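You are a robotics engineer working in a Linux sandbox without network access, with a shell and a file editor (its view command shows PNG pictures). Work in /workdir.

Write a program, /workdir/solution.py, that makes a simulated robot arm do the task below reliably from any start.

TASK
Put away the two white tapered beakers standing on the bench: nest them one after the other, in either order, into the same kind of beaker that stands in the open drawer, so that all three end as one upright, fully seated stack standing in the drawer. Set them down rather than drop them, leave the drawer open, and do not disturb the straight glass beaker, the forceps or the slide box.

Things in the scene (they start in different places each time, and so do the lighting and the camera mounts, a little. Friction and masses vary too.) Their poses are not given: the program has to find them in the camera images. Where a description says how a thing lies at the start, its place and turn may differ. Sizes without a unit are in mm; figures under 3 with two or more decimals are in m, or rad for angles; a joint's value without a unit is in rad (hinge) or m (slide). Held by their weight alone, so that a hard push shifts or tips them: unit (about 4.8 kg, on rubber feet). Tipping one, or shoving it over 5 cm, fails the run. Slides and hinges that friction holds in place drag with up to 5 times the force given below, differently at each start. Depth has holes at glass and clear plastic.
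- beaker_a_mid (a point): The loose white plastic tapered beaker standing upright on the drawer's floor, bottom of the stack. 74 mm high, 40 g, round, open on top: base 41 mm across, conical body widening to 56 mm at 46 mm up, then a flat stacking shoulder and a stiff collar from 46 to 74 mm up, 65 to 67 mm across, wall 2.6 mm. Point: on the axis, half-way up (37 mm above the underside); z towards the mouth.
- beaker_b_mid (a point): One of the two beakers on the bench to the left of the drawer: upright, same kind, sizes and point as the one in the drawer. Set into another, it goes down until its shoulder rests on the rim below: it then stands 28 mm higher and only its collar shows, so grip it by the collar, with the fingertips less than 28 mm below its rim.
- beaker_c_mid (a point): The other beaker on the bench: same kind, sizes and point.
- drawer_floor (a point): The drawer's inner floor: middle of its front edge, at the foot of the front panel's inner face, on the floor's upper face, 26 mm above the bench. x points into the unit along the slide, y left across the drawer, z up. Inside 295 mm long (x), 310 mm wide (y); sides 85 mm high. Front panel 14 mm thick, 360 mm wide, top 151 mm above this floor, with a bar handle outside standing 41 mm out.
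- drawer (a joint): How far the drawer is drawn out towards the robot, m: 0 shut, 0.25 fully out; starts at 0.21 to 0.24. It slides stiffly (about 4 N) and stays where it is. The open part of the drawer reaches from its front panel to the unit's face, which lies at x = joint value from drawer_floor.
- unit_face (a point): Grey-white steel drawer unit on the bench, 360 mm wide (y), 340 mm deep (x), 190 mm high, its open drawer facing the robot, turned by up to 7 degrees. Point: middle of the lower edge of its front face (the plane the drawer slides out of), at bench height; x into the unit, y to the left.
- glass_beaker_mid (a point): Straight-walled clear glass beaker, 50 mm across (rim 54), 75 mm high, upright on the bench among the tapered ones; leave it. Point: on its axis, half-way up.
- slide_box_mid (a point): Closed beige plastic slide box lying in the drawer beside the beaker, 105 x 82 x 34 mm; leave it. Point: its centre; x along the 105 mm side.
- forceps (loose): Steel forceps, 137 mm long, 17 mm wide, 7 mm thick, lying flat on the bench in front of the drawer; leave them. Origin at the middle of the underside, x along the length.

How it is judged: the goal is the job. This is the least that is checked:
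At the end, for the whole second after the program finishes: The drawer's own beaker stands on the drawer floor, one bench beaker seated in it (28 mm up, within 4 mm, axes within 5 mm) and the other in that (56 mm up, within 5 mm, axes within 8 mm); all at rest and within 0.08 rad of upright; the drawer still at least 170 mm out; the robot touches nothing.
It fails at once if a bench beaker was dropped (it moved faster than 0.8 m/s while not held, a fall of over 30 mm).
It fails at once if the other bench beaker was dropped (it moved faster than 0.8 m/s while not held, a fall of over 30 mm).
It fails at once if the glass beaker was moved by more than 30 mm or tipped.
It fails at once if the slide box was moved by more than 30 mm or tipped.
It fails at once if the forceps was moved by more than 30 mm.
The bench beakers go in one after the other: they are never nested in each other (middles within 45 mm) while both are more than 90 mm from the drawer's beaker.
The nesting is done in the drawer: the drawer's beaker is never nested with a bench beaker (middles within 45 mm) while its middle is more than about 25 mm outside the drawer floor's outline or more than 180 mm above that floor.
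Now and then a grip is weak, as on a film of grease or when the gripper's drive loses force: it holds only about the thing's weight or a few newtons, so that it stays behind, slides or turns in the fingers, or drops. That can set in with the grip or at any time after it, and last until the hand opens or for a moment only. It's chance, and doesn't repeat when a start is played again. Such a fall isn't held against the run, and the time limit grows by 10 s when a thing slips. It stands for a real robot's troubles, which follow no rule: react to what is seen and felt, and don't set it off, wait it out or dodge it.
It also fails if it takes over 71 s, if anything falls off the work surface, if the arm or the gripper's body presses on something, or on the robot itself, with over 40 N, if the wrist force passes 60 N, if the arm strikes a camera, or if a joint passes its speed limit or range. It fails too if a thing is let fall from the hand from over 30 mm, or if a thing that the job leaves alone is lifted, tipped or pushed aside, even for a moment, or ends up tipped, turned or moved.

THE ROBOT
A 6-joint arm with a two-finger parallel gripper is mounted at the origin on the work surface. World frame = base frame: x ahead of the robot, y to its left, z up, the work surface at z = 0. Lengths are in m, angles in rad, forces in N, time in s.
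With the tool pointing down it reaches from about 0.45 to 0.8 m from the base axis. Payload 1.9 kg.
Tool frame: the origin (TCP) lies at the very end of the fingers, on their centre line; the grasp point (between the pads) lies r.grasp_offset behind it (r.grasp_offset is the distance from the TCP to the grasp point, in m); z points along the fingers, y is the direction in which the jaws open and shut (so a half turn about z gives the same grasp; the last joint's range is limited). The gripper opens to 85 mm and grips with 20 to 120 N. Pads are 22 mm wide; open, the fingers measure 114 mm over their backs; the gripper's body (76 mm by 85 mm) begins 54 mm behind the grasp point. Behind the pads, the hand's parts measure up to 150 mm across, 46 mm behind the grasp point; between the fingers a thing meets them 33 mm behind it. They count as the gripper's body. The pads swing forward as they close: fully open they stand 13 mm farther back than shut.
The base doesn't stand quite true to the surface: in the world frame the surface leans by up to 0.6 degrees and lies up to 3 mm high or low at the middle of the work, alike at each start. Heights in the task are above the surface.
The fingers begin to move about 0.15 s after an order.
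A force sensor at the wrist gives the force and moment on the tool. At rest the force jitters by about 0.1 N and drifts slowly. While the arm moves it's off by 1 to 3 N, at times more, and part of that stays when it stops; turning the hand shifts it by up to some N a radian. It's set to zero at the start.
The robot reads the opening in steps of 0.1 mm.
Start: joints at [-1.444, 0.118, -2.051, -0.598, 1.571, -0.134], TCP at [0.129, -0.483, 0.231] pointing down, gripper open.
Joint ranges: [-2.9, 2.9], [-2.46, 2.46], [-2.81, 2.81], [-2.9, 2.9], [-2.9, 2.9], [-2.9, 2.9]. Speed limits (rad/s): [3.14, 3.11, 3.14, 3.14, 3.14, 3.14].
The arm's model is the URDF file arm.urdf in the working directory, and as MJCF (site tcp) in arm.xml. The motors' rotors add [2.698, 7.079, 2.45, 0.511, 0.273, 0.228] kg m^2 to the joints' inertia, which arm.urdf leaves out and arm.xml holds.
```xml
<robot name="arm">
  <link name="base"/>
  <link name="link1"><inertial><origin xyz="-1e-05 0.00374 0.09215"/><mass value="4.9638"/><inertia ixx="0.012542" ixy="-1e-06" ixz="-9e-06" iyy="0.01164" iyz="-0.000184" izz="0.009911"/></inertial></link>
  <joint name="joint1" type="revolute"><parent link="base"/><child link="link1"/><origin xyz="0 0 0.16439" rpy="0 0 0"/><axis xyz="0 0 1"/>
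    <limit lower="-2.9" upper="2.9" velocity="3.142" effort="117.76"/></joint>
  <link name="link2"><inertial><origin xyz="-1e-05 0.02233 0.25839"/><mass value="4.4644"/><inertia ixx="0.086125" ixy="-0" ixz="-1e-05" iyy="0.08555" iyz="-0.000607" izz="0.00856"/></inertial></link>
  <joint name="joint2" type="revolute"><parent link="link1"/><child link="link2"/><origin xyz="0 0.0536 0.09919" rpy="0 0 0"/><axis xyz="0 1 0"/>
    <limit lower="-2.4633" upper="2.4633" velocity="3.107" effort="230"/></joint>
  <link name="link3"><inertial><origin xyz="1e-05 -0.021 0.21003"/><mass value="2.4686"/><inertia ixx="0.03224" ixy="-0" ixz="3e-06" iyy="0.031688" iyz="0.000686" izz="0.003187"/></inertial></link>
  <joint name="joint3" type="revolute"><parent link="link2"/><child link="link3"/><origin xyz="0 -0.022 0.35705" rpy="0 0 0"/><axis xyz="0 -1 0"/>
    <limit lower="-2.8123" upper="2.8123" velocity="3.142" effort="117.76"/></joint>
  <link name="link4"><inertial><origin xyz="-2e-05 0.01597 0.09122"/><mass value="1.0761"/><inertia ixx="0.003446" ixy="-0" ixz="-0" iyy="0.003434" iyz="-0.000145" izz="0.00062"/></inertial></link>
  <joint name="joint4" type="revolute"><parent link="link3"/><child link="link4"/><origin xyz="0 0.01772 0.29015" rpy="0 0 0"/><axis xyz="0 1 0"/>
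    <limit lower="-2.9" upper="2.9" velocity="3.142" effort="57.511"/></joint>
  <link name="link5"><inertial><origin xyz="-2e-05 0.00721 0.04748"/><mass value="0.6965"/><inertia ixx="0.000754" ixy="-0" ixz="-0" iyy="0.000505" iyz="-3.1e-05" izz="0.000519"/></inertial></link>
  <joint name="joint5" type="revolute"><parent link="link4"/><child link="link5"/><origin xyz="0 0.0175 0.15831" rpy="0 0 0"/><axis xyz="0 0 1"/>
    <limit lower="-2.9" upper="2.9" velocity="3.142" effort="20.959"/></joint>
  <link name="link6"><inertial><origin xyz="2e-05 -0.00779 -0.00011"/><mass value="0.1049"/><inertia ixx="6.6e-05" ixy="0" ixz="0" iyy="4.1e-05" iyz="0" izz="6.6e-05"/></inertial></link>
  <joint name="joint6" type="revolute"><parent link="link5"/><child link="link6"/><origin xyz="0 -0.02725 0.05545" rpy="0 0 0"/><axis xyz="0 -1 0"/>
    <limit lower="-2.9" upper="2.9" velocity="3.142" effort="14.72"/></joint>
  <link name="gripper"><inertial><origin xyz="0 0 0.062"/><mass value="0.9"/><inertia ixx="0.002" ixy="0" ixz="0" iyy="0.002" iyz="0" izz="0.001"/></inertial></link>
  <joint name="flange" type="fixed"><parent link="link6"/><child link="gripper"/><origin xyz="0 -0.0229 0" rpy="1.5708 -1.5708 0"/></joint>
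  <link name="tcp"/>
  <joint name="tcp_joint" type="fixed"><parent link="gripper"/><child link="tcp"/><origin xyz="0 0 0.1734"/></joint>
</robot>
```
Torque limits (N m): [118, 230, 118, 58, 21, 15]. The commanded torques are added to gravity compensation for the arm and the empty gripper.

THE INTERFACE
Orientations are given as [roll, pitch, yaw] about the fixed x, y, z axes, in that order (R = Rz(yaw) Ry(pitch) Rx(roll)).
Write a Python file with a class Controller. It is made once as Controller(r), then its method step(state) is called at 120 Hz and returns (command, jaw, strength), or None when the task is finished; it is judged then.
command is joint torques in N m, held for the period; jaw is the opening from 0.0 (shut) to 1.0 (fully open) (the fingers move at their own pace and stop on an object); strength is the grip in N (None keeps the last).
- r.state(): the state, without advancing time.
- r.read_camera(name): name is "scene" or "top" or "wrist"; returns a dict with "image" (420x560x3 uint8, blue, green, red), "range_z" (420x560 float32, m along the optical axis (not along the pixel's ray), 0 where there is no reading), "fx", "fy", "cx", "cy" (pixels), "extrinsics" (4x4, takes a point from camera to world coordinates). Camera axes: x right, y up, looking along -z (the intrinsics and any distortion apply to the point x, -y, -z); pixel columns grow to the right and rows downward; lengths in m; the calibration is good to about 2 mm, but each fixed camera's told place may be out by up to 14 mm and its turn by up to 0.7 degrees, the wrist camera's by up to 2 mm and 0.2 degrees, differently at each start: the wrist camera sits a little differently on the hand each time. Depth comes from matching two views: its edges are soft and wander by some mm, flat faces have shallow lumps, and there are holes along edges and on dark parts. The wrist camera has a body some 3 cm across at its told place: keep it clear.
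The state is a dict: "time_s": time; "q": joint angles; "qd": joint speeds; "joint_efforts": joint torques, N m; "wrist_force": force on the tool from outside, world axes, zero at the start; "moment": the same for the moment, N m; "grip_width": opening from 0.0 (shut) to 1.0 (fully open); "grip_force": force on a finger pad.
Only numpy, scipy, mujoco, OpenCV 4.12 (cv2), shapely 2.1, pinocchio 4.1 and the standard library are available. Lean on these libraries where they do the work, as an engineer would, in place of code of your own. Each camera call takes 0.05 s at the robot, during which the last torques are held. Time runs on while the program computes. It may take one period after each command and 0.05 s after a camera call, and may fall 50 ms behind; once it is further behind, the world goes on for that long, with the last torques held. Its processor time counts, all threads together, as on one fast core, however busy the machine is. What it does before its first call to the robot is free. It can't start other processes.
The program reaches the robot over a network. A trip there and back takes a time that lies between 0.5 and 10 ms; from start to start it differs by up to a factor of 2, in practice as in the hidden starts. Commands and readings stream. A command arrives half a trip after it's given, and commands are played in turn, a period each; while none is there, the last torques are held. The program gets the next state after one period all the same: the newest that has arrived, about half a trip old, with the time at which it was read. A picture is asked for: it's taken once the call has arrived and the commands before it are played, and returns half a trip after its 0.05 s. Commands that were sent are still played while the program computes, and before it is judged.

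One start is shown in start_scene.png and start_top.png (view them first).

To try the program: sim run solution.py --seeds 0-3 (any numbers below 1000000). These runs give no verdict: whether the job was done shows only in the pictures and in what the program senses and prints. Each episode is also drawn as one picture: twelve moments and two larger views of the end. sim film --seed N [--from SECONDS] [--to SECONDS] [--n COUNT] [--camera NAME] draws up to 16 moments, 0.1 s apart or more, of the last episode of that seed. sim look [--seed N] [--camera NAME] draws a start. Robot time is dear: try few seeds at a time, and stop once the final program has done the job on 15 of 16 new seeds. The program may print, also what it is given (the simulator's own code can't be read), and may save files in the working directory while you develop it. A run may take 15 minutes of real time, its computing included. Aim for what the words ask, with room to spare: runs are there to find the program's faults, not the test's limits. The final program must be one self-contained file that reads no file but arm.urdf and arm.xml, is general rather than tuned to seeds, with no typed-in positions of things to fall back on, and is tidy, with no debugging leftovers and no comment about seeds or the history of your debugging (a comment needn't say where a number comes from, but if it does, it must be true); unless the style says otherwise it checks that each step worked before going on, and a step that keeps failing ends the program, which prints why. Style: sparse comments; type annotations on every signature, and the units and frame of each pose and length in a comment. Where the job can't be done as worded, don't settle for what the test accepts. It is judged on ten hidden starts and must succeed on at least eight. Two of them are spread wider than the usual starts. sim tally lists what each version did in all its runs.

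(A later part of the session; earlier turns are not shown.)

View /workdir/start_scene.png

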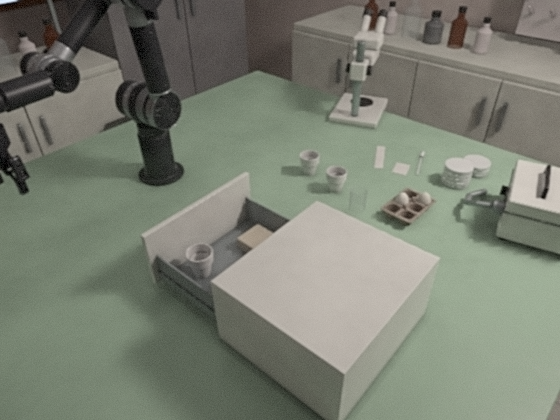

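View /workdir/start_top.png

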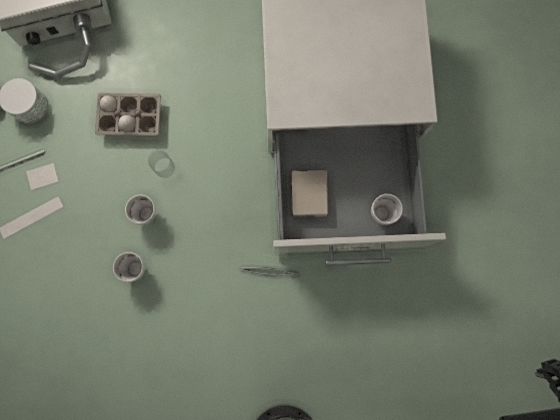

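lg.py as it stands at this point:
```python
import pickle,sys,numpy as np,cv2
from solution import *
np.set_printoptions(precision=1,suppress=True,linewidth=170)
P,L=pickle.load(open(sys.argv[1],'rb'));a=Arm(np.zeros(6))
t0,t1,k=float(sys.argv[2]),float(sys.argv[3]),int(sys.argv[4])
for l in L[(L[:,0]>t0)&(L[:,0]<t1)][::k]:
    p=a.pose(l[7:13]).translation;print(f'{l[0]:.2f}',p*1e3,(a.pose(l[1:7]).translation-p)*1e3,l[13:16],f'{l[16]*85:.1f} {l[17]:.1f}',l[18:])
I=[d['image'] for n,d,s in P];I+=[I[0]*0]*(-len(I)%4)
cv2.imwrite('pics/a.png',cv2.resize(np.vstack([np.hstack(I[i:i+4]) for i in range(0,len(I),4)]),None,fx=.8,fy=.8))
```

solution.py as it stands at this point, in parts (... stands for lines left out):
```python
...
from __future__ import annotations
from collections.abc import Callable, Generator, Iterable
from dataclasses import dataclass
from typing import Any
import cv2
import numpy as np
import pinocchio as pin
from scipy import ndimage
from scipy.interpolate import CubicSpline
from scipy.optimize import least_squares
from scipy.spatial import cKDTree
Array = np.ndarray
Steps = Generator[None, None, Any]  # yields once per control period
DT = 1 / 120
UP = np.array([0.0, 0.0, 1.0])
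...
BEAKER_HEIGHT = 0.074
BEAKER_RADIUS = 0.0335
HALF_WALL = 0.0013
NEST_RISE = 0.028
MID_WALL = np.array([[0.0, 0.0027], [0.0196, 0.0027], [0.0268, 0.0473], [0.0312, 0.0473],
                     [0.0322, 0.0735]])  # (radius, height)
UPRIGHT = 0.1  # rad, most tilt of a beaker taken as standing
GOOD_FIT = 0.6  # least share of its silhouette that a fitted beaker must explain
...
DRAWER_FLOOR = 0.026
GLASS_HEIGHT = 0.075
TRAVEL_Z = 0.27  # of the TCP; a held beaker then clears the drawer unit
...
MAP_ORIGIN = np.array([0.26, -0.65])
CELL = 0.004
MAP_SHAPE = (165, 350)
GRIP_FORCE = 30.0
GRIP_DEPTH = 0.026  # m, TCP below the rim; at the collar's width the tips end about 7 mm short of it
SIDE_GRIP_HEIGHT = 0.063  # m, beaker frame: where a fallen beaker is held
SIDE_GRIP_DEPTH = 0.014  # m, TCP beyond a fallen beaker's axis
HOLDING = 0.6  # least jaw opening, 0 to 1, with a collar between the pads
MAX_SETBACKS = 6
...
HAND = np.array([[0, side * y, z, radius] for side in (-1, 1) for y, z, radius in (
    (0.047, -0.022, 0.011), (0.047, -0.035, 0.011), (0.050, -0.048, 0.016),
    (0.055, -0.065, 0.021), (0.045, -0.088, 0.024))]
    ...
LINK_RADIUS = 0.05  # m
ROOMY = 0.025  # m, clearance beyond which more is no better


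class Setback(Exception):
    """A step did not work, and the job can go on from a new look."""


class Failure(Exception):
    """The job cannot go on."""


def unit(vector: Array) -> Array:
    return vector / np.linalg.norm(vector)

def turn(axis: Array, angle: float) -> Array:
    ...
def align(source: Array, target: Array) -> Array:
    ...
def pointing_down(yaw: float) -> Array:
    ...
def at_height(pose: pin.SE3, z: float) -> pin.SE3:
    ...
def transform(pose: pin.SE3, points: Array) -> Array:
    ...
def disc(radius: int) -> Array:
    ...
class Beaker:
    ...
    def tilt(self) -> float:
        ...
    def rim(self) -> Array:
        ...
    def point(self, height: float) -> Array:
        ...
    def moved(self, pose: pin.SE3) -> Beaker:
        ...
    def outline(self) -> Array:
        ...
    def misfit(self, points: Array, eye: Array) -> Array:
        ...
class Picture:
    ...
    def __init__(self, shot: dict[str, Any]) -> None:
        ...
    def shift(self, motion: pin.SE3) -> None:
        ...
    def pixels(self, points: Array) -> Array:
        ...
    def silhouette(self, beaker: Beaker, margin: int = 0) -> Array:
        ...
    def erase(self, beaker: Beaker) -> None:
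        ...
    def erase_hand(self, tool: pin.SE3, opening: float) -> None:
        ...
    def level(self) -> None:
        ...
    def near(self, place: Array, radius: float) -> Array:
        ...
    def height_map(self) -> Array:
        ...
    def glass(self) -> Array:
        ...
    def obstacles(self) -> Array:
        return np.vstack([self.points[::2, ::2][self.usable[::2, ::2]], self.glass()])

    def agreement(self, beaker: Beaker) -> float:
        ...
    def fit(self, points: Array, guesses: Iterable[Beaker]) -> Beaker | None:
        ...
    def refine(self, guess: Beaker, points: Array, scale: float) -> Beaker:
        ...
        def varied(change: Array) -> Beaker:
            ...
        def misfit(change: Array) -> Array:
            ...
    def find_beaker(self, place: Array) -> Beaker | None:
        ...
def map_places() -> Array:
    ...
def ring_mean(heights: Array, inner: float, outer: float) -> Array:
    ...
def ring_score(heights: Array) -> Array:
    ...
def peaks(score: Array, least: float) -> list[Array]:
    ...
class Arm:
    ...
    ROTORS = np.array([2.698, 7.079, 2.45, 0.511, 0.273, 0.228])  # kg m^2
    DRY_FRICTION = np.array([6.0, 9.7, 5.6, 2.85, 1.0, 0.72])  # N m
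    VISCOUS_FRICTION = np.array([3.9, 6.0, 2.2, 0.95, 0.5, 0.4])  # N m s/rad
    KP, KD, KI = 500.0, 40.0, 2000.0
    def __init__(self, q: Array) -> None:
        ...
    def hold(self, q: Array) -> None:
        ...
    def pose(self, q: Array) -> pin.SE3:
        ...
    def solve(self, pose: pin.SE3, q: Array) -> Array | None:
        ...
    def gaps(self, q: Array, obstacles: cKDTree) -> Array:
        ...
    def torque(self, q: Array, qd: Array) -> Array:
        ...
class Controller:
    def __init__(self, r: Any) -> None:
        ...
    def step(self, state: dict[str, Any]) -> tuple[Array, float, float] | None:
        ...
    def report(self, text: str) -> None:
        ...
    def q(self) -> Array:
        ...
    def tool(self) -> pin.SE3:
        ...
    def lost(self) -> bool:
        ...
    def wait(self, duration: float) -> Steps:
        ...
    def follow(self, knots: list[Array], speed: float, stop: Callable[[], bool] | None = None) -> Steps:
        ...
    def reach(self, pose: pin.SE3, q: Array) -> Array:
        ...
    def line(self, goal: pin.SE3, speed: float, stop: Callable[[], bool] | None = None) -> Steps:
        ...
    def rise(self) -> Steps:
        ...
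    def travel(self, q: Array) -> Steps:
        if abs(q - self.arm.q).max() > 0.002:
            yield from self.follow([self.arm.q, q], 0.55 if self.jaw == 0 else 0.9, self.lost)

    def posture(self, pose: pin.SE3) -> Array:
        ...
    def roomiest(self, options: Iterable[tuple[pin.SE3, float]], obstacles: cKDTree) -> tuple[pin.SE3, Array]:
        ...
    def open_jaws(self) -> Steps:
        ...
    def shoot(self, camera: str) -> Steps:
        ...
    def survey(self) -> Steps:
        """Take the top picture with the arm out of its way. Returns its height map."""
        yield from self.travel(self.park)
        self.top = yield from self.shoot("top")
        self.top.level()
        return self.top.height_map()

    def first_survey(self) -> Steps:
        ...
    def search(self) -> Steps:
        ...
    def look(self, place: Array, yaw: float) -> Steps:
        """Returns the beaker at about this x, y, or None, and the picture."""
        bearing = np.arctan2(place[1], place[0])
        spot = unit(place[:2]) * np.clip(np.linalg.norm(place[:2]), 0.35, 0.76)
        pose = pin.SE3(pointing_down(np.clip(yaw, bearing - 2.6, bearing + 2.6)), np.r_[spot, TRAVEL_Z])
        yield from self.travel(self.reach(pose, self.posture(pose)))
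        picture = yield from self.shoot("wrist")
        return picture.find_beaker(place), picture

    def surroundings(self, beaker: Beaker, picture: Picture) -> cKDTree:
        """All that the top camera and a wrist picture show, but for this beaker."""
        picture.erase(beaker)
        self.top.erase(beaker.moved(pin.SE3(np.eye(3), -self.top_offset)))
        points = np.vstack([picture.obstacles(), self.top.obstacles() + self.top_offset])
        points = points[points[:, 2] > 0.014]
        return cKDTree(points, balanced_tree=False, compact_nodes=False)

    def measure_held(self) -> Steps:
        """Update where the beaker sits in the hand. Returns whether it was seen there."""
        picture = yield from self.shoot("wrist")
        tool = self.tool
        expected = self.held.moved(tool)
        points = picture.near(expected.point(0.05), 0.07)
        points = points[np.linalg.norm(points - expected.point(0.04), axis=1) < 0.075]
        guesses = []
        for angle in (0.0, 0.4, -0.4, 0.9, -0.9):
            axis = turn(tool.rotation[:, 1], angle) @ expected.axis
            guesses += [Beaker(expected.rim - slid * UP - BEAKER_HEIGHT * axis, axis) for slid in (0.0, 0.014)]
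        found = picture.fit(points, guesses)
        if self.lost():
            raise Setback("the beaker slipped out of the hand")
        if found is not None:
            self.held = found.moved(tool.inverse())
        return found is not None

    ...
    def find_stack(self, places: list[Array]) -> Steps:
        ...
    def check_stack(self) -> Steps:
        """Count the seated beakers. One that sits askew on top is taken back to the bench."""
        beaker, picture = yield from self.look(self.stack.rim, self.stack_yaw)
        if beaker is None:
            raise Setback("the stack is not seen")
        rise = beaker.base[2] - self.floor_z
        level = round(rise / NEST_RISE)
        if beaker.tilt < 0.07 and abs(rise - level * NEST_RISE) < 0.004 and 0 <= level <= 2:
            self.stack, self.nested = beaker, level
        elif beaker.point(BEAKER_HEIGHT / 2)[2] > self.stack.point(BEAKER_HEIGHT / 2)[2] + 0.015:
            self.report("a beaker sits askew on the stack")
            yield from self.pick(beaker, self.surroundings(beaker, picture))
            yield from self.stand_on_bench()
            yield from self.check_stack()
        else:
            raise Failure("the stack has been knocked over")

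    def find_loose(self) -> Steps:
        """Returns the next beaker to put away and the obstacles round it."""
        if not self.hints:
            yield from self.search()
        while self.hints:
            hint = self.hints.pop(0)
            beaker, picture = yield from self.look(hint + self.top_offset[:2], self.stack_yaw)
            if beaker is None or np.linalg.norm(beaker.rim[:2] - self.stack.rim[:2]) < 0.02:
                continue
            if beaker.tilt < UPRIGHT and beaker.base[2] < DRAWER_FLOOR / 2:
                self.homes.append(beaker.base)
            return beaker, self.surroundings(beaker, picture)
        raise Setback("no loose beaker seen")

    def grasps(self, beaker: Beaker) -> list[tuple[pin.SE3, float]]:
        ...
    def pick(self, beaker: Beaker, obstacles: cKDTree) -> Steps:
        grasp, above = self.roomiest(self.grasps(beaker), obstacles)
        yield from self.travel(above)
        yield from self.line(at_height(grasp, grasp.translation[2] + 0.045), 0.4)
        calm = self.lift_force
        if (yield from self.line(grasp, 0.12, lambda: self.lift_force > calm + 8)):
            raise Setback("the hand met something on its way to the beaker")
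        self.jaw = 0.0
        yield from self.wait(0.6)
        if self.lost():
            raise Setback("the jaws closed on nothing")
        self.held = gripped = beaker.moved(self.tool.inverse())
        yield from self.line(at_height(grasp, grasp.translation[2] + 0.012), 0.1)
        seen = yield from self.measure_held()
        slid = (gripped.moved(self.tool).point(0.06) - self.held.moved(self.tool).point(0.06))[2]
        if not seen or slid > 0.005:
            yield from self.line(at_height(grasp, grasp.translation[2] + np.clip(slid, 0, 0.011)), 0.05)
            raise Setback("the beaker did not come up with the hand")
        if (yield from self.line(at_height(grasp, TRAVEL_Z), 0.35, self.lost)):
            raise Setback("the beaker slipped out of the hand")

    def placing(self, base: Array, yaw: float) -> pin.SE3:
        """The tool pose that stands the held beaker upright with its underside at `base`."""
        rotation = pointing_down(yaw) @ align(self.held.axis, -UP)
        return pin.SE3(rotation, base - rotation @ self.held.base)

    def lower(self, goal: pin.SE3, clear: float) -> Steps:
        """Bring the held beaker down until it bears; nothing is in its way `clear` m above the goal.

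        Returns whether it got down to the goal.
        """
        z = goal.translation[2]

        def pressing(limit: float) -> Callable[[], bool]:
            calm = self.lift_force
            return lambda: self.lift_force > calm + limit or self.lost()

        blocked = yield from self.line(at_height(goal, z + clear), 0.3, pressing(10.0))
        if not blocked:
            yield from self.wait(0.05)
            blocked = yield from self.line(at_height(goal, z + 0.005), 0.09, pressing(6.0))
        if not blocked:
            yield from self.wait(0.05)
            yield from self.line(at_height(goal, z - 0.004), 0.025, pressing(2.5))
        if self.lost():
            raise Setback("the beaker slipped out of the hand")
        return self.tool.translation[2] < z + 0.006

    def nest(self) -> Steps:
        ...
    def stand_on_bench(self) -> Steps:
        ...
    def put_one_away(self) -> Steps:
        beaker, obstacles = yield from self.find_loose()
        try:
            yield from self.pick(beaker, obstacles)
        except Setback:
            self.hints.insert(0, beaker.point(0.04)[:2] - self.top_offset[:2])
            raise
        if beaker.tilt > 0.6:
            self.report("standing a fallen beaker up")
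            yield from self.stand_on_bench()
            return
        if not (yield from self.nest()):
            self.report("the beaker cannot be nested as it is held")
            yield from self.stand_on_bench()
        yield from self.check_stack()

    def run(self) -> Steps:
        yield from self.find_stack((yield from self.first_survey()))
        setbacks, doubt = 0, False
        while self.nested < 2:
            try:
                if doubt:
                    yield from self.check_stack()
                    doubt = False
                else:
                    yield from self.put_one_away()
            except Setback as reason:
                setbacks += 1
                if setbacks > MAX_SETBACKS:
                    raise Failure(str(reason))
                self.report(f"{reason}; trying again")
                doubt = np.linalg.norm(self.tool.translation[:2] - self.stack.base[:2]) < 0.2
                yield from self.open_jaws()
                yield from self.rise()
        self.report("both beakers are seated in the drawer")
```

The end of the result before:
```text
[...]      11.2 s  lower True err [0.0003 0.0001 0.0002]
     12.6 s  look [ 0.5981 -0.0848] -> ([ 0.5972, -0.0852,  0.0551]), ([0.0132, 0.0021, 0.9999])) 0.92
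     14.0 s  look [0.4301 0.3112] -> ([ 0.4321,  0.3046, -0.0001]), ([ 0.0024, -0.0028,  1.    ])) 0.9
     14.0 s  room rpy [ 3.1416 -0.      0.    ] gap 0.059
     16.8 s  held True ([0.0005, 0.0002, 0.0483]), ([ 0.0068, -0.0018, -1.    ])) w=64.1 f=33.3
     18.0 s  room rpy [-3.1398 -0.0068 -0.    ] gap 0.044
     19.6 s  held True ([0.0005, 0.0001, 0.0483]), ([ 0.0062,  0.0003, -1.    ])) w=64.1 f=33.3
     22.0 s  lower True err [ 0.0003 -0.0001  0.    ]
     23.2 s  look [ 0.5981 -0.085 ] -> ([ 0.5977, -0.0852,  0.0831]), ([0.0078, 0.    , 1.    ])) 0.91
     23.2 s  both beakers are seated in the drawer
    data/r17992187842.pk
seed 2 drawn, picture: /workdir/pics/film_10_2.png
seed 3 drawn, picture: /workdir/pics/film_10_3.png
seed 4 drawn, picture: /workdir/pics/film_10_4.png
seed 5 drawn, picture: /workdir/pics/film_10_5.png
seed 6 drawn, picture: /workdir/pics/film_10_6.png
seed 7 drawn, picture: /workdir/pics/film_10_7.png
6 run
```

```bash
cd /workdir; python lg.py data/r17992186978.pk 6.9 9.3 8;  python lg.py data/r17992187278.pk 6.9 9.3 12; cat > t2.py <<'E'
import pickle,numpy as np,cv2
from solution import *
np.set_printoptions(precision=3,suppress=True,linewidth=170)
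P,L=pickle.load(open('data/r17992186388.pk','rb'))
a=Arm(np.zeros(6))
top=Picture(P[0][1]);top.level();w=Picture(P[1][1]);w.erase_hand(a.pose(P[1][2]['q']),.085)
b=w.find_beaker(np.array([.552,-.102]));off=np.r_[b.rim[:2]-[.552,-.102],0]
w.erase(b);top.erase(b.moved(pin.SE3(np.eye(3),-off)))
for n,p in(('w',w.obstacles()),('t',top.obstacles()+off),('wg',w.glass()),('tg',top.glass()+off)):
    m=(np.linalg.norm(p[:,:2]-b.rim[:2],axis=1)<.07)&(p[:,2]>.075);print(n,m.sum(),p[m][:10]-np.r_[b.rim[:2],0])
    if len(p):
      pose=pin.SE3(pointing_down(0),b.base+[0,0,.028+.048]);print(a.gaps(a.solve(pose,P[1][2]['q']),cKDTree(p)))
cv2.imwrite('pics/a.png',np.hstack([P[i][1]['image']//(1+(~x.usable)[...,None]*3).astype('u1') for i,x in((0,top),(1,w))]))
E
python t2.py
```

View /workdir/pics/a.png

```text
6.91 [570.5 298.  259.8] [ 0.1 -0.1  0. ] [ 5.7 -1.   0.6] 65.3 33.5 [0. 0.]
6.97 [570.5 298.  266.4] [ 0.1 -0.1  0. ] [ 5.8 -1.9  0.4] 65.3 33.5 [0. 0.]
7.04 [570.5 298.  269.3] [ 0.1 -0.1  0. ] [ 5.2 -1.6  0.1] 65.3 33.5 [0. 0.]
7.11 [570.5 298.  270. ] [ 0.1 -0.1  0. ] [ 5.2 -1.6 -0. ] 65.3 33.5 [0. 0.]
7.17 [570.5 297.9 269.9] [ 0.1 -0.1  0. ] [ 4.9 -1.1 -0.4] 65.3 33.5 [0. 0.]
7.24 [571.2 296.5 269.8] [ 0.1 -0.1  0.1] [ 4.8 -0.9 -0.4] 65.3 33.5 [0. 0.]
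7.31 [573.  292.4 269.7] [ 0.2 -0.   0.3] [ 5.5 -0.7 -0.1] 65.3 33.5 [0. 0.]
7.38 [576.5 284.7 269.8] [0.1 0.  0.2] [ 4.4 -1.  -0.8] 65.3 33.5 [0. 0.]
7.44 [581.7 272.9 269.9] [0.  0.  0.1] [ 4.2 -0.2 -0.7] 65.3 33.5 [0. 0.]
7.51 [588.4 256.5 270. ] [-0.   0.   0.1] [ 4.9 -0.8  0.2] 65.3 33.5 [0. 0.]
7.58 [596.2 235.5 270. ] [-0.   0.1  0. ] [ 4.6 -0.5  0.4] 65.3 33.5 [0. 0.]
7.64 [604.5 210.1 270.1] [-0.1  0.1  0. ] [5.1 0.9 0.3] 63.9 38.9 [0. 0.]
7.71 [612.6 180.8 270.1] [-0.1  0.1 -0. ] [ 6.7 -0.8  0.7] 63.9 38.9 [0. 0.]
7.78 [619.9 148.2 270.1] [-0.   0.1 -0. ] [ 6.3 -2.3  0.1] 64.4 24.7 [0. 0.]
7.84 [625.7 113.4 270.1] [-0.  0. -0.] [ 5.6 -1.4 -0.3] 64.4 23.6 [0. 0.]
7.91 [629.7  77.  270.1] [-0.   0.1 -0. ] [ 6.2  0.1 -0.3] 64.4 23.5 [0. 0.]
7.97 [631.6  40.6 270.1] [0.  0.1 0. ] [ 5.2 -0.8 -1.4] 64.4 23.5 [0. 0.]
8.04 [631.4   5.1 270.1] [ 0.   0.1 -0. ] [ 5.6 -2.  -0. ] 64.4 23.5 [0. 0.]
8.11 [629.4 -28.3 270.1] [0. 0. 0.] [ 5.  -2.4 -1.1] 64.4 23.5 [0. 0.]
8.18 [626.  -58.8 270.1] [ 0.   0.1 -0. ] [ 5.2 -3.8 -0.3] 64.4 23.5 [0. 0.]
8.24 [621.7 -85.5 270.1] [ 0.  0. -0.] [ 5.5 -2.7 -0. ] 64.4 23.5 [0. 0.]
8.31 [ 617.3 -107.8  270. ] [ 0.   0.1 -0. ] [ 6. -2. -0.] 64.4 23.5 [0. 0.]
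8.38 [ 613.1 -125.6  270. ] [0.  0.1 0. ] [ 4.  -2.2 -0.5] 64.4 23.5 [0. 0.]
8.44 [ 609.7 -138.6  270. ] [0. 0. 0.] [ 4.2 -2.4 -0.4] 64.4 23.5 [0. 0.]
8.51 [ 607.3 -147.3  270. ] [ 0.  0. -0.] [ 4.  -2.3 -0.8] 64.4 23.5 [0. 0.]
8.57 [ 605.9 -152.2  270. ] [0. 0. 0.] [ 4.5 -2.4 -0.7] 64.4 23.5 [0. 0.]
8.64 [ 605.3 -154.1  269.9] [0.  0.  0.1] [ 5.3 -2.3 -0.7] 64.4 23.5 [0. 0.]
8.71 [ 605.2 -154.4  269.9] [0.  0.  0.1] [ 5.2 -1.6 -0.4] 64.4 23.5 [0. 0.]
8.78 [ 605.2 -154.4  269.9] [0.  0.  0.1] [ 5.3 -1.6 -0.3] 64.4 23.5 [0. 0.]
8.84 [ 605.2 -154.4  269.9] [0.  0.  0.1] [ 5.2 -1.7 -0.4] 64.4 23.5 [0. 1.]
8.97 [ 605.1 -154.3  269.9] [0.  0.  0.1] [ 5.7 -1.7 -0.4] 64.4 23.5 [0. 0.]
9.03 [ 604.9 -154.5  269.8] [0.1 0.1 0.2] [ 5.3 -1.6 -0.4] 64.4 23.5 [0. 0.]
9.10 [ 604.8 -154.6  269.8] [0.1 0.2 0.2] [ 5.4 -1.6 -0.2] 64.4 23.5 [0. 0.]
9.17 [ 604.8 -154.5  269.4] [ 0.1  0.2 -0. ] [ 5.  -1.6  1.2] 64.4 23.5 [0. 0.]
9.23 [ 604.8 -154.5  264.8] [ 0.2  0.2 -0.1] [ 5.6 -2.1  1.2] 64.4 23.5 [0. 0.]
6.91 [430.4 237.7 270. ] [ 0.1 -0.   0. ] [-6.4 -1.8 -0.5] 66.1 30.5 [0. 0.]
7.01 [430.7 237.3 270. ] [ 0.2 -0.1  0. ] [-6.8 -1.1 -0.4] 66.1 29.6 [0. 0.]
7.11 [433.1 233.4 269.8] [0.2 0.  0.2] [-7.2 -0.5 -0. ] 66.1 29.6 [0. 0.]
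7.21 [439.6 223.1 269.8] [0.3 0.  0.2] [-6.4 -0.8 -0.9] 66.1 29.6 [0. 0.]
7.31 [450.6 204.8 270.1] [ 0.1 -0.   0.1] [-6.7 -0.1  0.2] 66.1 29.6 [0. 0.]
7.41 [464.9 177.3 270.2] [ 0.  -0.1  0. ] [-6.3 -0.2  0.8] 66.1 29.6 [0. 0.]
7.51 [480.8 140.6 270.3] [-0.  -0.1 -0. ] [-6.3 -1.2 -1.1] 66.1 29.6 [0. 0.]
7.61 [495.6  95.5 270.4] [-0.  -0.1 -0. ] [-6.3 -1.8 -1.1] 66.1 29.6 [0. 0.]
7.71 [507.1  44.3 270.5] [-0.  -0.1 -0. ] [-5.8 -0.6  0.1] 66.1 29.6 [0. 0.]
7.81 [513.3 -10.2 270.5] [-0.  -0.1  0. ] [-5.6 -1.4 -0.4] 66.1 29.6 [0. 0.]
7.91 [513.7 -64.3 270.4] [-0.  -0.1  0. ] [-6.1 -2.1 -0.2] 66.1 29.6 [0. 0.]
8.01 [ 509.  -114.4  270.4] [-0.  -0.1 -0. ] [-5.9 -2.6 -1.6] 66.1 29.6 [0. 0.]
8.11 [ 500.9 -157.4  270.3] [-0.  -0.1 -0. ] [-6.4 -2.9 -0.5] 66.1 29.6 [0. 0.]
8.21 [ 491.9 -191.4  270.2] [-0.  -0.1 -0. ] [-6.1 -3.  -0.5] 66.1 29.6 [0. 0.]
8.31 [ 484.  -215.4  270.1] [-0.1 -0.1 -0. ] [-6.5 -3.2 -0.7] 66.1 29.6 [0. 0.]
8.41 [ 478.7 -229.6  270. ] [-0.  -0.1  0. ] [-6.7 -2.1 -0.7] 66.1 29.6 [0. 0.]
8.51 [ 476.3 -235.7  269.9] [ 0.  -0.1  0.1] [-6.5 -1.9 -0.6] 66.1 29.6 [0. 0.]
8.61 [ 475.8 -236.7  269.9] [ 0.  -0.2  0.1] [-6.2 -1.5 -0.6] 66.1 29.6 [0. 0.]
8.71 [ 475.8 -236.7  269.9] [ 0.  -0.2  0.1] [-6.1 -1.4 -0.3] 66.1 29.6 [0. 0.]
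8.87 [ 475.8 -236.8  270. ] [ 0.  -0.2  0. ] [-6.3 -1.5 -0.3] 66.1 29.6 [0. 0.]
8.97 [ 475.8 -236.8  270. ] [ 0.  -0.1  0. ] [-6.  -1.5 -0.4] 66.1 29.6 [0. 0.]
9.07 [ 475.8 -236.8  269.7] [ 0.  -0.1 -0.1] [-6.  -1.3  0.7] 66.1 29.6 [0. 0.]
9.17 [ 475.7 -236.8  261. ] [ 0.1 -0.1  0. ] [-6.5 -1.8  1.7] 66.1 29.6 [0. 0.]
9.27 [ 475.7 -236.8  239.1] [ 0.1 -0.1  0.1] [-6.2 -2.1 -0.3] 66.1 29.6 [0. 0.]
w 0 []
[0.057 0.061 0.06  0.058 0.055 0.063 0.127 0.135 0.147 0.167 0.158 0.188 0.218 0.032 0.521 0.459 0.398 0.337 0.276 0.276 0.276 0.276 0.276 0.276 0.276 0.27  0.263 0.256
 0.249]
t 0 []
[ 0.114  0.127  0.135  0.147  0.167  0.065  0.127  0.135  0.147  0.167  0.158  0.188  0.218  0.034 -0.019  0.025  0.398  0.337  0.276  0.276  0.276  0.276  0.276  0.276
  0.276  0.27   0.263  0.256  0.249]
wg 0 []
tg 0 []
[0.114 0.127 0.135 0.147 0.167 0.114 0.127 0.135 0.147 0.167 0.158 0.188 0.218 0.224 0.521 0.459 0.398 0.337 0.276 0.276 0.276 0.276 0.276 0.276 0.276 0.27  0.263 0.256
 0.249]
```

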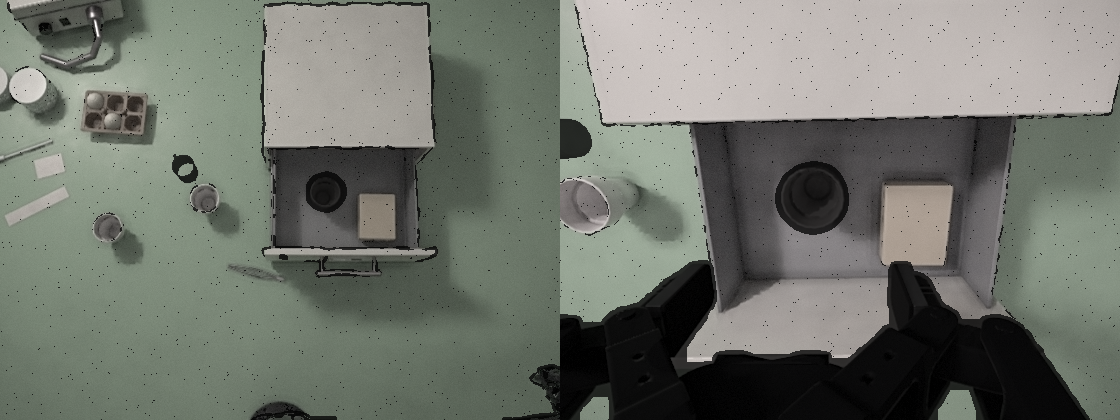

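```bash
cd /workdir; python - <<'E'
s=open('solution.py').read()
def rep(a,b):
    global s
    assert s.count(a)==1,(s.count(a),a)
    s=s.replace(a,b)
rep('''class Failure(Exception):''','''class Dropped(Setback):
    def __init__(self) -> None:
        super().__init__("the beaker slipped out of the hand")


class Failure(Exception):''')
s=s.replace('raise Setback("the beaker slipped out of the hand")','raise Dropped')
rep('''        self.top.level()
''','''        self.top.level()
        self.top.usable &= self.top.points[..., 0] > MAP_ORIGIN[0]  # leaves out the parked arm
''')
rep('''        return np.vstack([self.points[::2, ::2][self.usable[::2, ::2]], self.glass()])
''','''        points = self.points[::2, ::2][self.usable[::2, ::2]]
        return np.vstack([points[points[:, 2] > 0.014], self.glass()])
''')
rep('''        points = points[points[:, 2] > 0.014]
        return cKDTree''','''        return cKDTree''')
rep('''        if abs(q - self.arm.q).max() > 0.002:
            yield from self.follow([self.arm.q, q], 0.55 if self.jaw == 0 else 0.9, self.lost)
''','''        """Swing to the given joints without letting the tool sag on the way."""
        if abs(q - self.arm.q).max() < 0.002:
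            return
        heights = np.linspace(self.arm.pose(self.arm.q).translation[2], self.arm.pose(q).translation[2], 7)
        knots = []
        for knot, z in zip(np.linspace(self.arm.q, q, 7), heights):
            levelled = self.arm.solve(at_height(self.arm.pose(knot), z), knot)
            knots.append(knot if levelled is None else levelled)
        if (yield from self.follow(knots, 0.55 if self.jaw == 0 else 0.9, self.lost)):
            raise Dropped
''')
rep('''        picture = yield from self.shoot("wrist")
        tool = self.tool
''','''        picture = yield from self.shoot("wrist")
        if self.lost():
            raise Dropped
        tool = self.tool
''')
rep('''        found = picture.fit(points, guesses)
        if self.lost():
            raise Dropped
''','''        found = picture.fit(points, guesses)
''')
rep('''            self.stack, self.nested = beaker, level
''','''            self.stack, self.nested = beaker, level
            self.stack_obstacles = self.surroundings(beaker, picture)
''')
rep('''            hint = self.hints.pop(0)
            beaker, picture = yield from self.look(hint + self.top_offset[:2], self.stack_yaw)
''','''            place = self.hints.pop(0) + self.top_offset[:2]
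            beaker, picture = yield from self.look(place, self.stack_yaw)
            for _ in range(8):  # a fallen beaker may still be rolling
                if beaker is None or beaker.tilt < UPRIGHT:
                    break
                before = beaker
                picture = yield from self.shoot("wrist")
                beaker = picture.find_beaker(before.point(0.04))
                if beaker is not None and np.linalg.norm(beaker.rim - before.rim) < 0.0015:
                    break
''')
rep('''        if self.lost():
            raise Dropped
        return self.tool.translation[2] < z + 0.006
''','''        support = self.held.moved(goal).base[2]
        yield from self.measure_held()
        return self.held.moved(self.tool).base[2] < support + 0.005
''')
rep("Returns whether it got down to the goal.","Returns whether the beaker got down to its place.")
rep('''        try:
            yield from self.pick(beaker, obstacles)
        except Setback:
            self.hints.insert(0, beaker.point(0.04)[:2] - self.top_offset[:2])
            raise
''','''        self.hints.insert(0, beaker.point(0.04)[:2] - self.top_offset[:2])
        yield from self.pick(beaker, obstacles)
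        self.hints.pop(0)
''')
rep('''                doubt = np.linalg.norm(self.tool.translation[:2] - self.stack.base[:2]) < 0.2
''','''                doubt = np.linalg.norm(self.tool.translation[:2] - self.stack.base[:2]) < 0.2
                if isinstance(reason, Dropped):
                    self.hints.clear()
''')
open('solution.py','w').write(s)
E
cat > droptail.py <<'E'

Logged=Controller
class Controller(Logged):
    t0=None
    def step(s,st):
        o=super().step(st)
        if o is None: return o
        p=s.tool.translation
        if s.t0 is None and s.jaw==0 and s.homes:
            f=np.linalg.norm(p[:2]-s.homes[0][:2])/np.linalg.norm(s.stack.base[:2]-s.homes[0][:2])
            if TRIG: s.t0=st['time_s']; s.report(f'HARNESS drop at {p}')
        if s.t0 is not None and st['time_s']<s.t0+.1: return o[0],1.,o[2]
        return o
E
(cat solution.py devtail.py; sed 's/TRIG/f>0.03/' droptail.py) > drop.py;  sim run drop.py --seeds 2-3 | sed 's/Beaker(base=array//; s/axis=array//'
```

```text
seed 2: ran (50.53 s, 0.72 s of it while the program computed)
  peaks (forces smoothed over 0.04 s; joint_speed as a share of its limit): {'wrist_N': 20.13, 'joint_speed': 0.64}
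  printed:
      1.5 s  look [ 0.544 -0.286] -> ([ 0.5278, -0.287 ,  0.0281]), ([-0.0062, -0.0009,  1.    ])) 0.93
      3.2 s  look [0.5954 0.3769] -> ([ 0.5951,  0.3706, -0.0007]), ([-0.0142, -0.004 ,  0.9999])) 0.91
      3.2 s  room rpy [ 3.1416 -0.      0.    ] gap 0.058
      6.0 s  held True ([0.0001, 0.0013, 0.0489]), ([ 0.0074, -0.0034, -1.    ])) w=64.5 f=33.4
      7.2 s  room rpy [-3.1382 -0.0074 -0.    ] gap 0.053
      7.5 s  HARNESS drop at [0.6027 0.3518 0.2699]
      8.2 s  the beaker slipped out of the hand; trying again
     13.2 s  look [0.6714 0.1769] -> ([ 0.6655,  0.1716, -0.0002]), ([-0.0026, -0.0051,  1.    ])) 0.9
     13.2 s  room rpy [ 3.1416  0.     -0.6981] gap 0.028
     16.5 s  held True ([-0.0008,  0.0013,  0.0488]), ([ 0.0039, -0.0044, -1.    ])) w=65.8 f=33.5
     17.7 s  room rpy [-3.1372 -0.0039 -0.    ] gap 0.052
     19.5 s  held True ([-0.0007,  0.0011,  0.0489]), ([ 0.003, -0.001, -1.   ])) w=65.8 f=33.5
     22.2 s  held True ([-0.0012,  0.0012,  0.0488]), ([ 0.0108, -0.0037, -0.9999])) w=65.8 f=34.0
     22.2 s  lower True err [ 0.0002 -0.0002 -0.0005]
     23.7 s  look [ 0.5274 -0.2871] -> ([ 0.5272, -0.2873,  0.056 ]), ([ 0.0073, -0.0029,  1.    ])) 0.91
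     25.2 s  look [0.6354 0.2489] -> ([0.6399, 0.2786, 0.0175]), ([-0.1114, -0.9595,  0.2587])) 0.84
     25.6 s  room rpy [ 3.1416 -0.6109  1.4512] gap 0.029
     30.0 s  held True ([0.0398, 0.0005, 0.0338]), ([-0.647 ,  0.0079, -0.7624])) w=66.1 f=33.5
     31.4 s  standing a fallen beaker up
     31.5 s  held True ([0.0399, 0.0007, 0.0335]), ([-0.6493,  0.0041, -0.7605])) w=66.1 f=33.5
     31.5 s  room rpy [ 3.1361  0.7066 -0.7001] gap 0.056
     33.8 s  held True ([0.04  , 0.0008, 0.0337]), ([-0.6478,  0.0038, -0.7618])) w=66.1 f=33.5
     36.4 s  held True ([0.04  , 0.0008, 0.0341]), ([-0.6454,  0.0039, -0.7639])) w=66.1 f=34.1
     36.4 s  lower True err [ 0.0003 -0.     -0.0008]
     38.7 s  look [0.5951 0.3706] -> ([ 0.5965,  0.3705, -0.0009]), ([-0.0056, -0.0081,  1.    ])) 0.9
     38.7 s  room rpy [ 3.1416 -0.      0.    ] gap 0.058
     41.5 s  held True ([-0.0003,  0.0013,  0.0489]), ([ 0.0109, -0.0031, -0.9999])) w=66.0 f=33.5
     42.7 s  room rpy [-3.1385 -0.0109 -0.    ] gap 0.065
     45.2 s  held True ([-0.0001,  0.0011,  0.049 ]), ([ 0.0079, -0.0014, -1.    ])) w=66.0 f=33.5
     47.7 s  held True ([-0.0008,  0.0011,  0.0488]), ([ 0.019 , -0.0021, -0.9998])) w=66.0 f=34.0
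     47.7 s  lower True err [ 0.0003 -0.0003 -0.0005]
     49.0 s  look [ 0.5278 -0.2875] -> ([ 0.5281, -0.2876,  0.084 ]), ([-0.0058, -0.0013,  1.    ])) 0.92
     49.0 s  both beakers are seated in the drawer
    data/r17992190419.pk
seed 3: ran (56.64 s, 2.12 s of it while the program computed)
  peaks (forces smoothed over 0.04 s; joint_speed as a share of its limit): {'wrist_N': 24.78, 'joint_speed': 0.53}
  printed:
      1.6 s  look [ 0.552 -0.102] -> ([ 0.5496, -0.0901,  0.0268]), ([-0.0051,  0.0051,  1.    ])) 0.89
      3.1 s  look [0.4612 0.4103] -> ([ 0.4614,  0.4038, -0.0012]), ([ 0.0045, -0.0147,  0.9999])) 0.9
      3.1 s  room rpy [ 3.1416 -0.      0.    ] gap 0.058
      5.9 s  held True ([-0.0003,  0.0005,  0.048 ]), ([ 0.0093,  0.0042, -0.9999])) w=65.3 f=33.5
      7.1 s  room rpy [ 3.1374 -0.0093  0.    ] gap 0.034
      7.4 s  HARNESS drop at [0.4699 0.391  0.2698]
      8.0 s  the beaker slipped out of the hand; trying again
     13.3 s  look [0.4532 0.4063] -> None None
     14.7 s  look [0.5372 0.1903] -> ([ 0.5342,  0.1843, -0.0006]), ([ 0.0011, -0.0067,  1.    ])) 0.92
     14.7 s  room rpy [ 3.1416 -0.      0.    ] gap 0.035
     17.5 s  held True ([-0.0007,  0.0006,  0.048 ]), ([ 0.0141,  0.003 , -0.9999])) w=65.7 f=33.5
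     18.6 s  room rpy [ 3.1386 -0.0141  0.    ] gap 0.034
     19.7 s  held True ([-0.0007,  0.0006,  0.048 ]), ([ 0.0137,  0.0009, -0.9999])) w=65.7 f=33.6
     22.4 s  held True ([-0.0015,  0.0005,  0.0479]), ([ 0.0251,  0.0026, -0.9997])) w=65.8 f=34.1
     22.4 s  lower True err [ 0.0004 -0.0001  0.0005]
     23.9 s  look [ 0.5492 -0.0897] -> ([ 0.5493, -0.0893,  0.0549]), ([0.0002, 0.0012, 1.    ])) 0.92
     28.0 s  look [0.4532 0.4063] -> None None
     28.0 s  no loose beaker seen; trying again
     33.4 s  look [0.4532 0.4103] -> None None
     33.4 s  no loose beaker seen; trying again
     38.7 s  look [0.4532 0.4063] -> None None
     38.7 s  no loose beaker seen; trying again
     44.1 s  look [0.4532 0.4063] -> None None
     44.1 s  no loose beaker seen; trying again
     49.6 s  look [0.4532 0.4063] -> None None
     49.6 s  no loose beaker seen; trying again
     55.1 s  look [0.4492 0.4063] -> None None
     55.1 s  giving up: no loose beaker seen
    data/r17992190538.pk
seed 2 drawn, picture: /workdir/pics/film_12_2.png
seed 3 drawn, picture: /workdir/pics/film_12_3.png
2 run
```

View /workdir/pics/film_12_3.png

```bash
cd /workdir; sim film --seed 2 --from 26 --to 38 --n 12
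```

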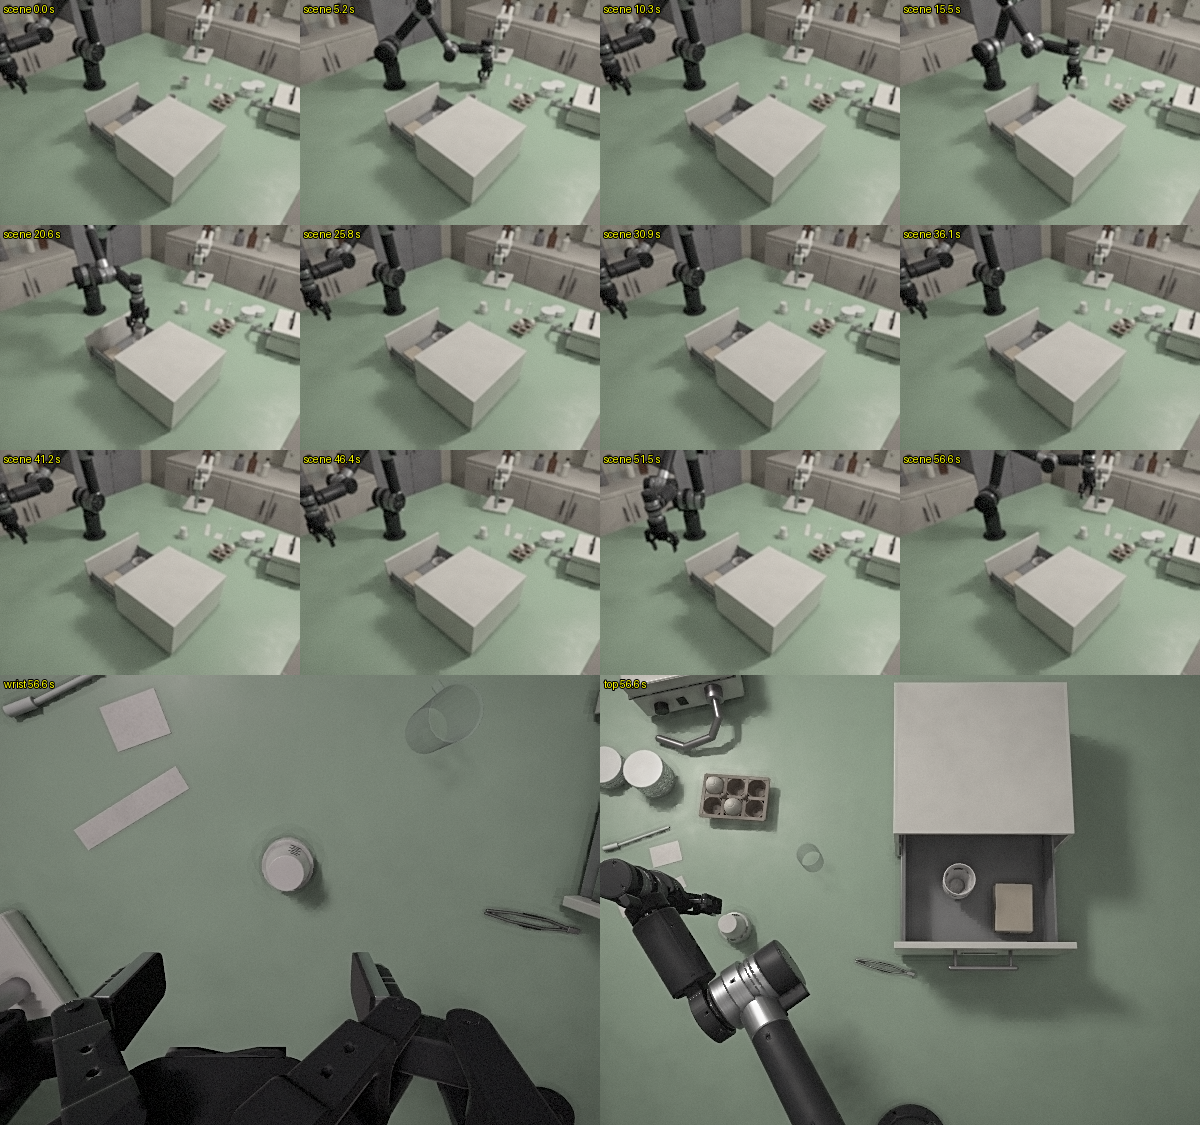

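```text
picture: /workdir/pics/part_0_2.png
```

View /workdir/pics/part_0_2.png

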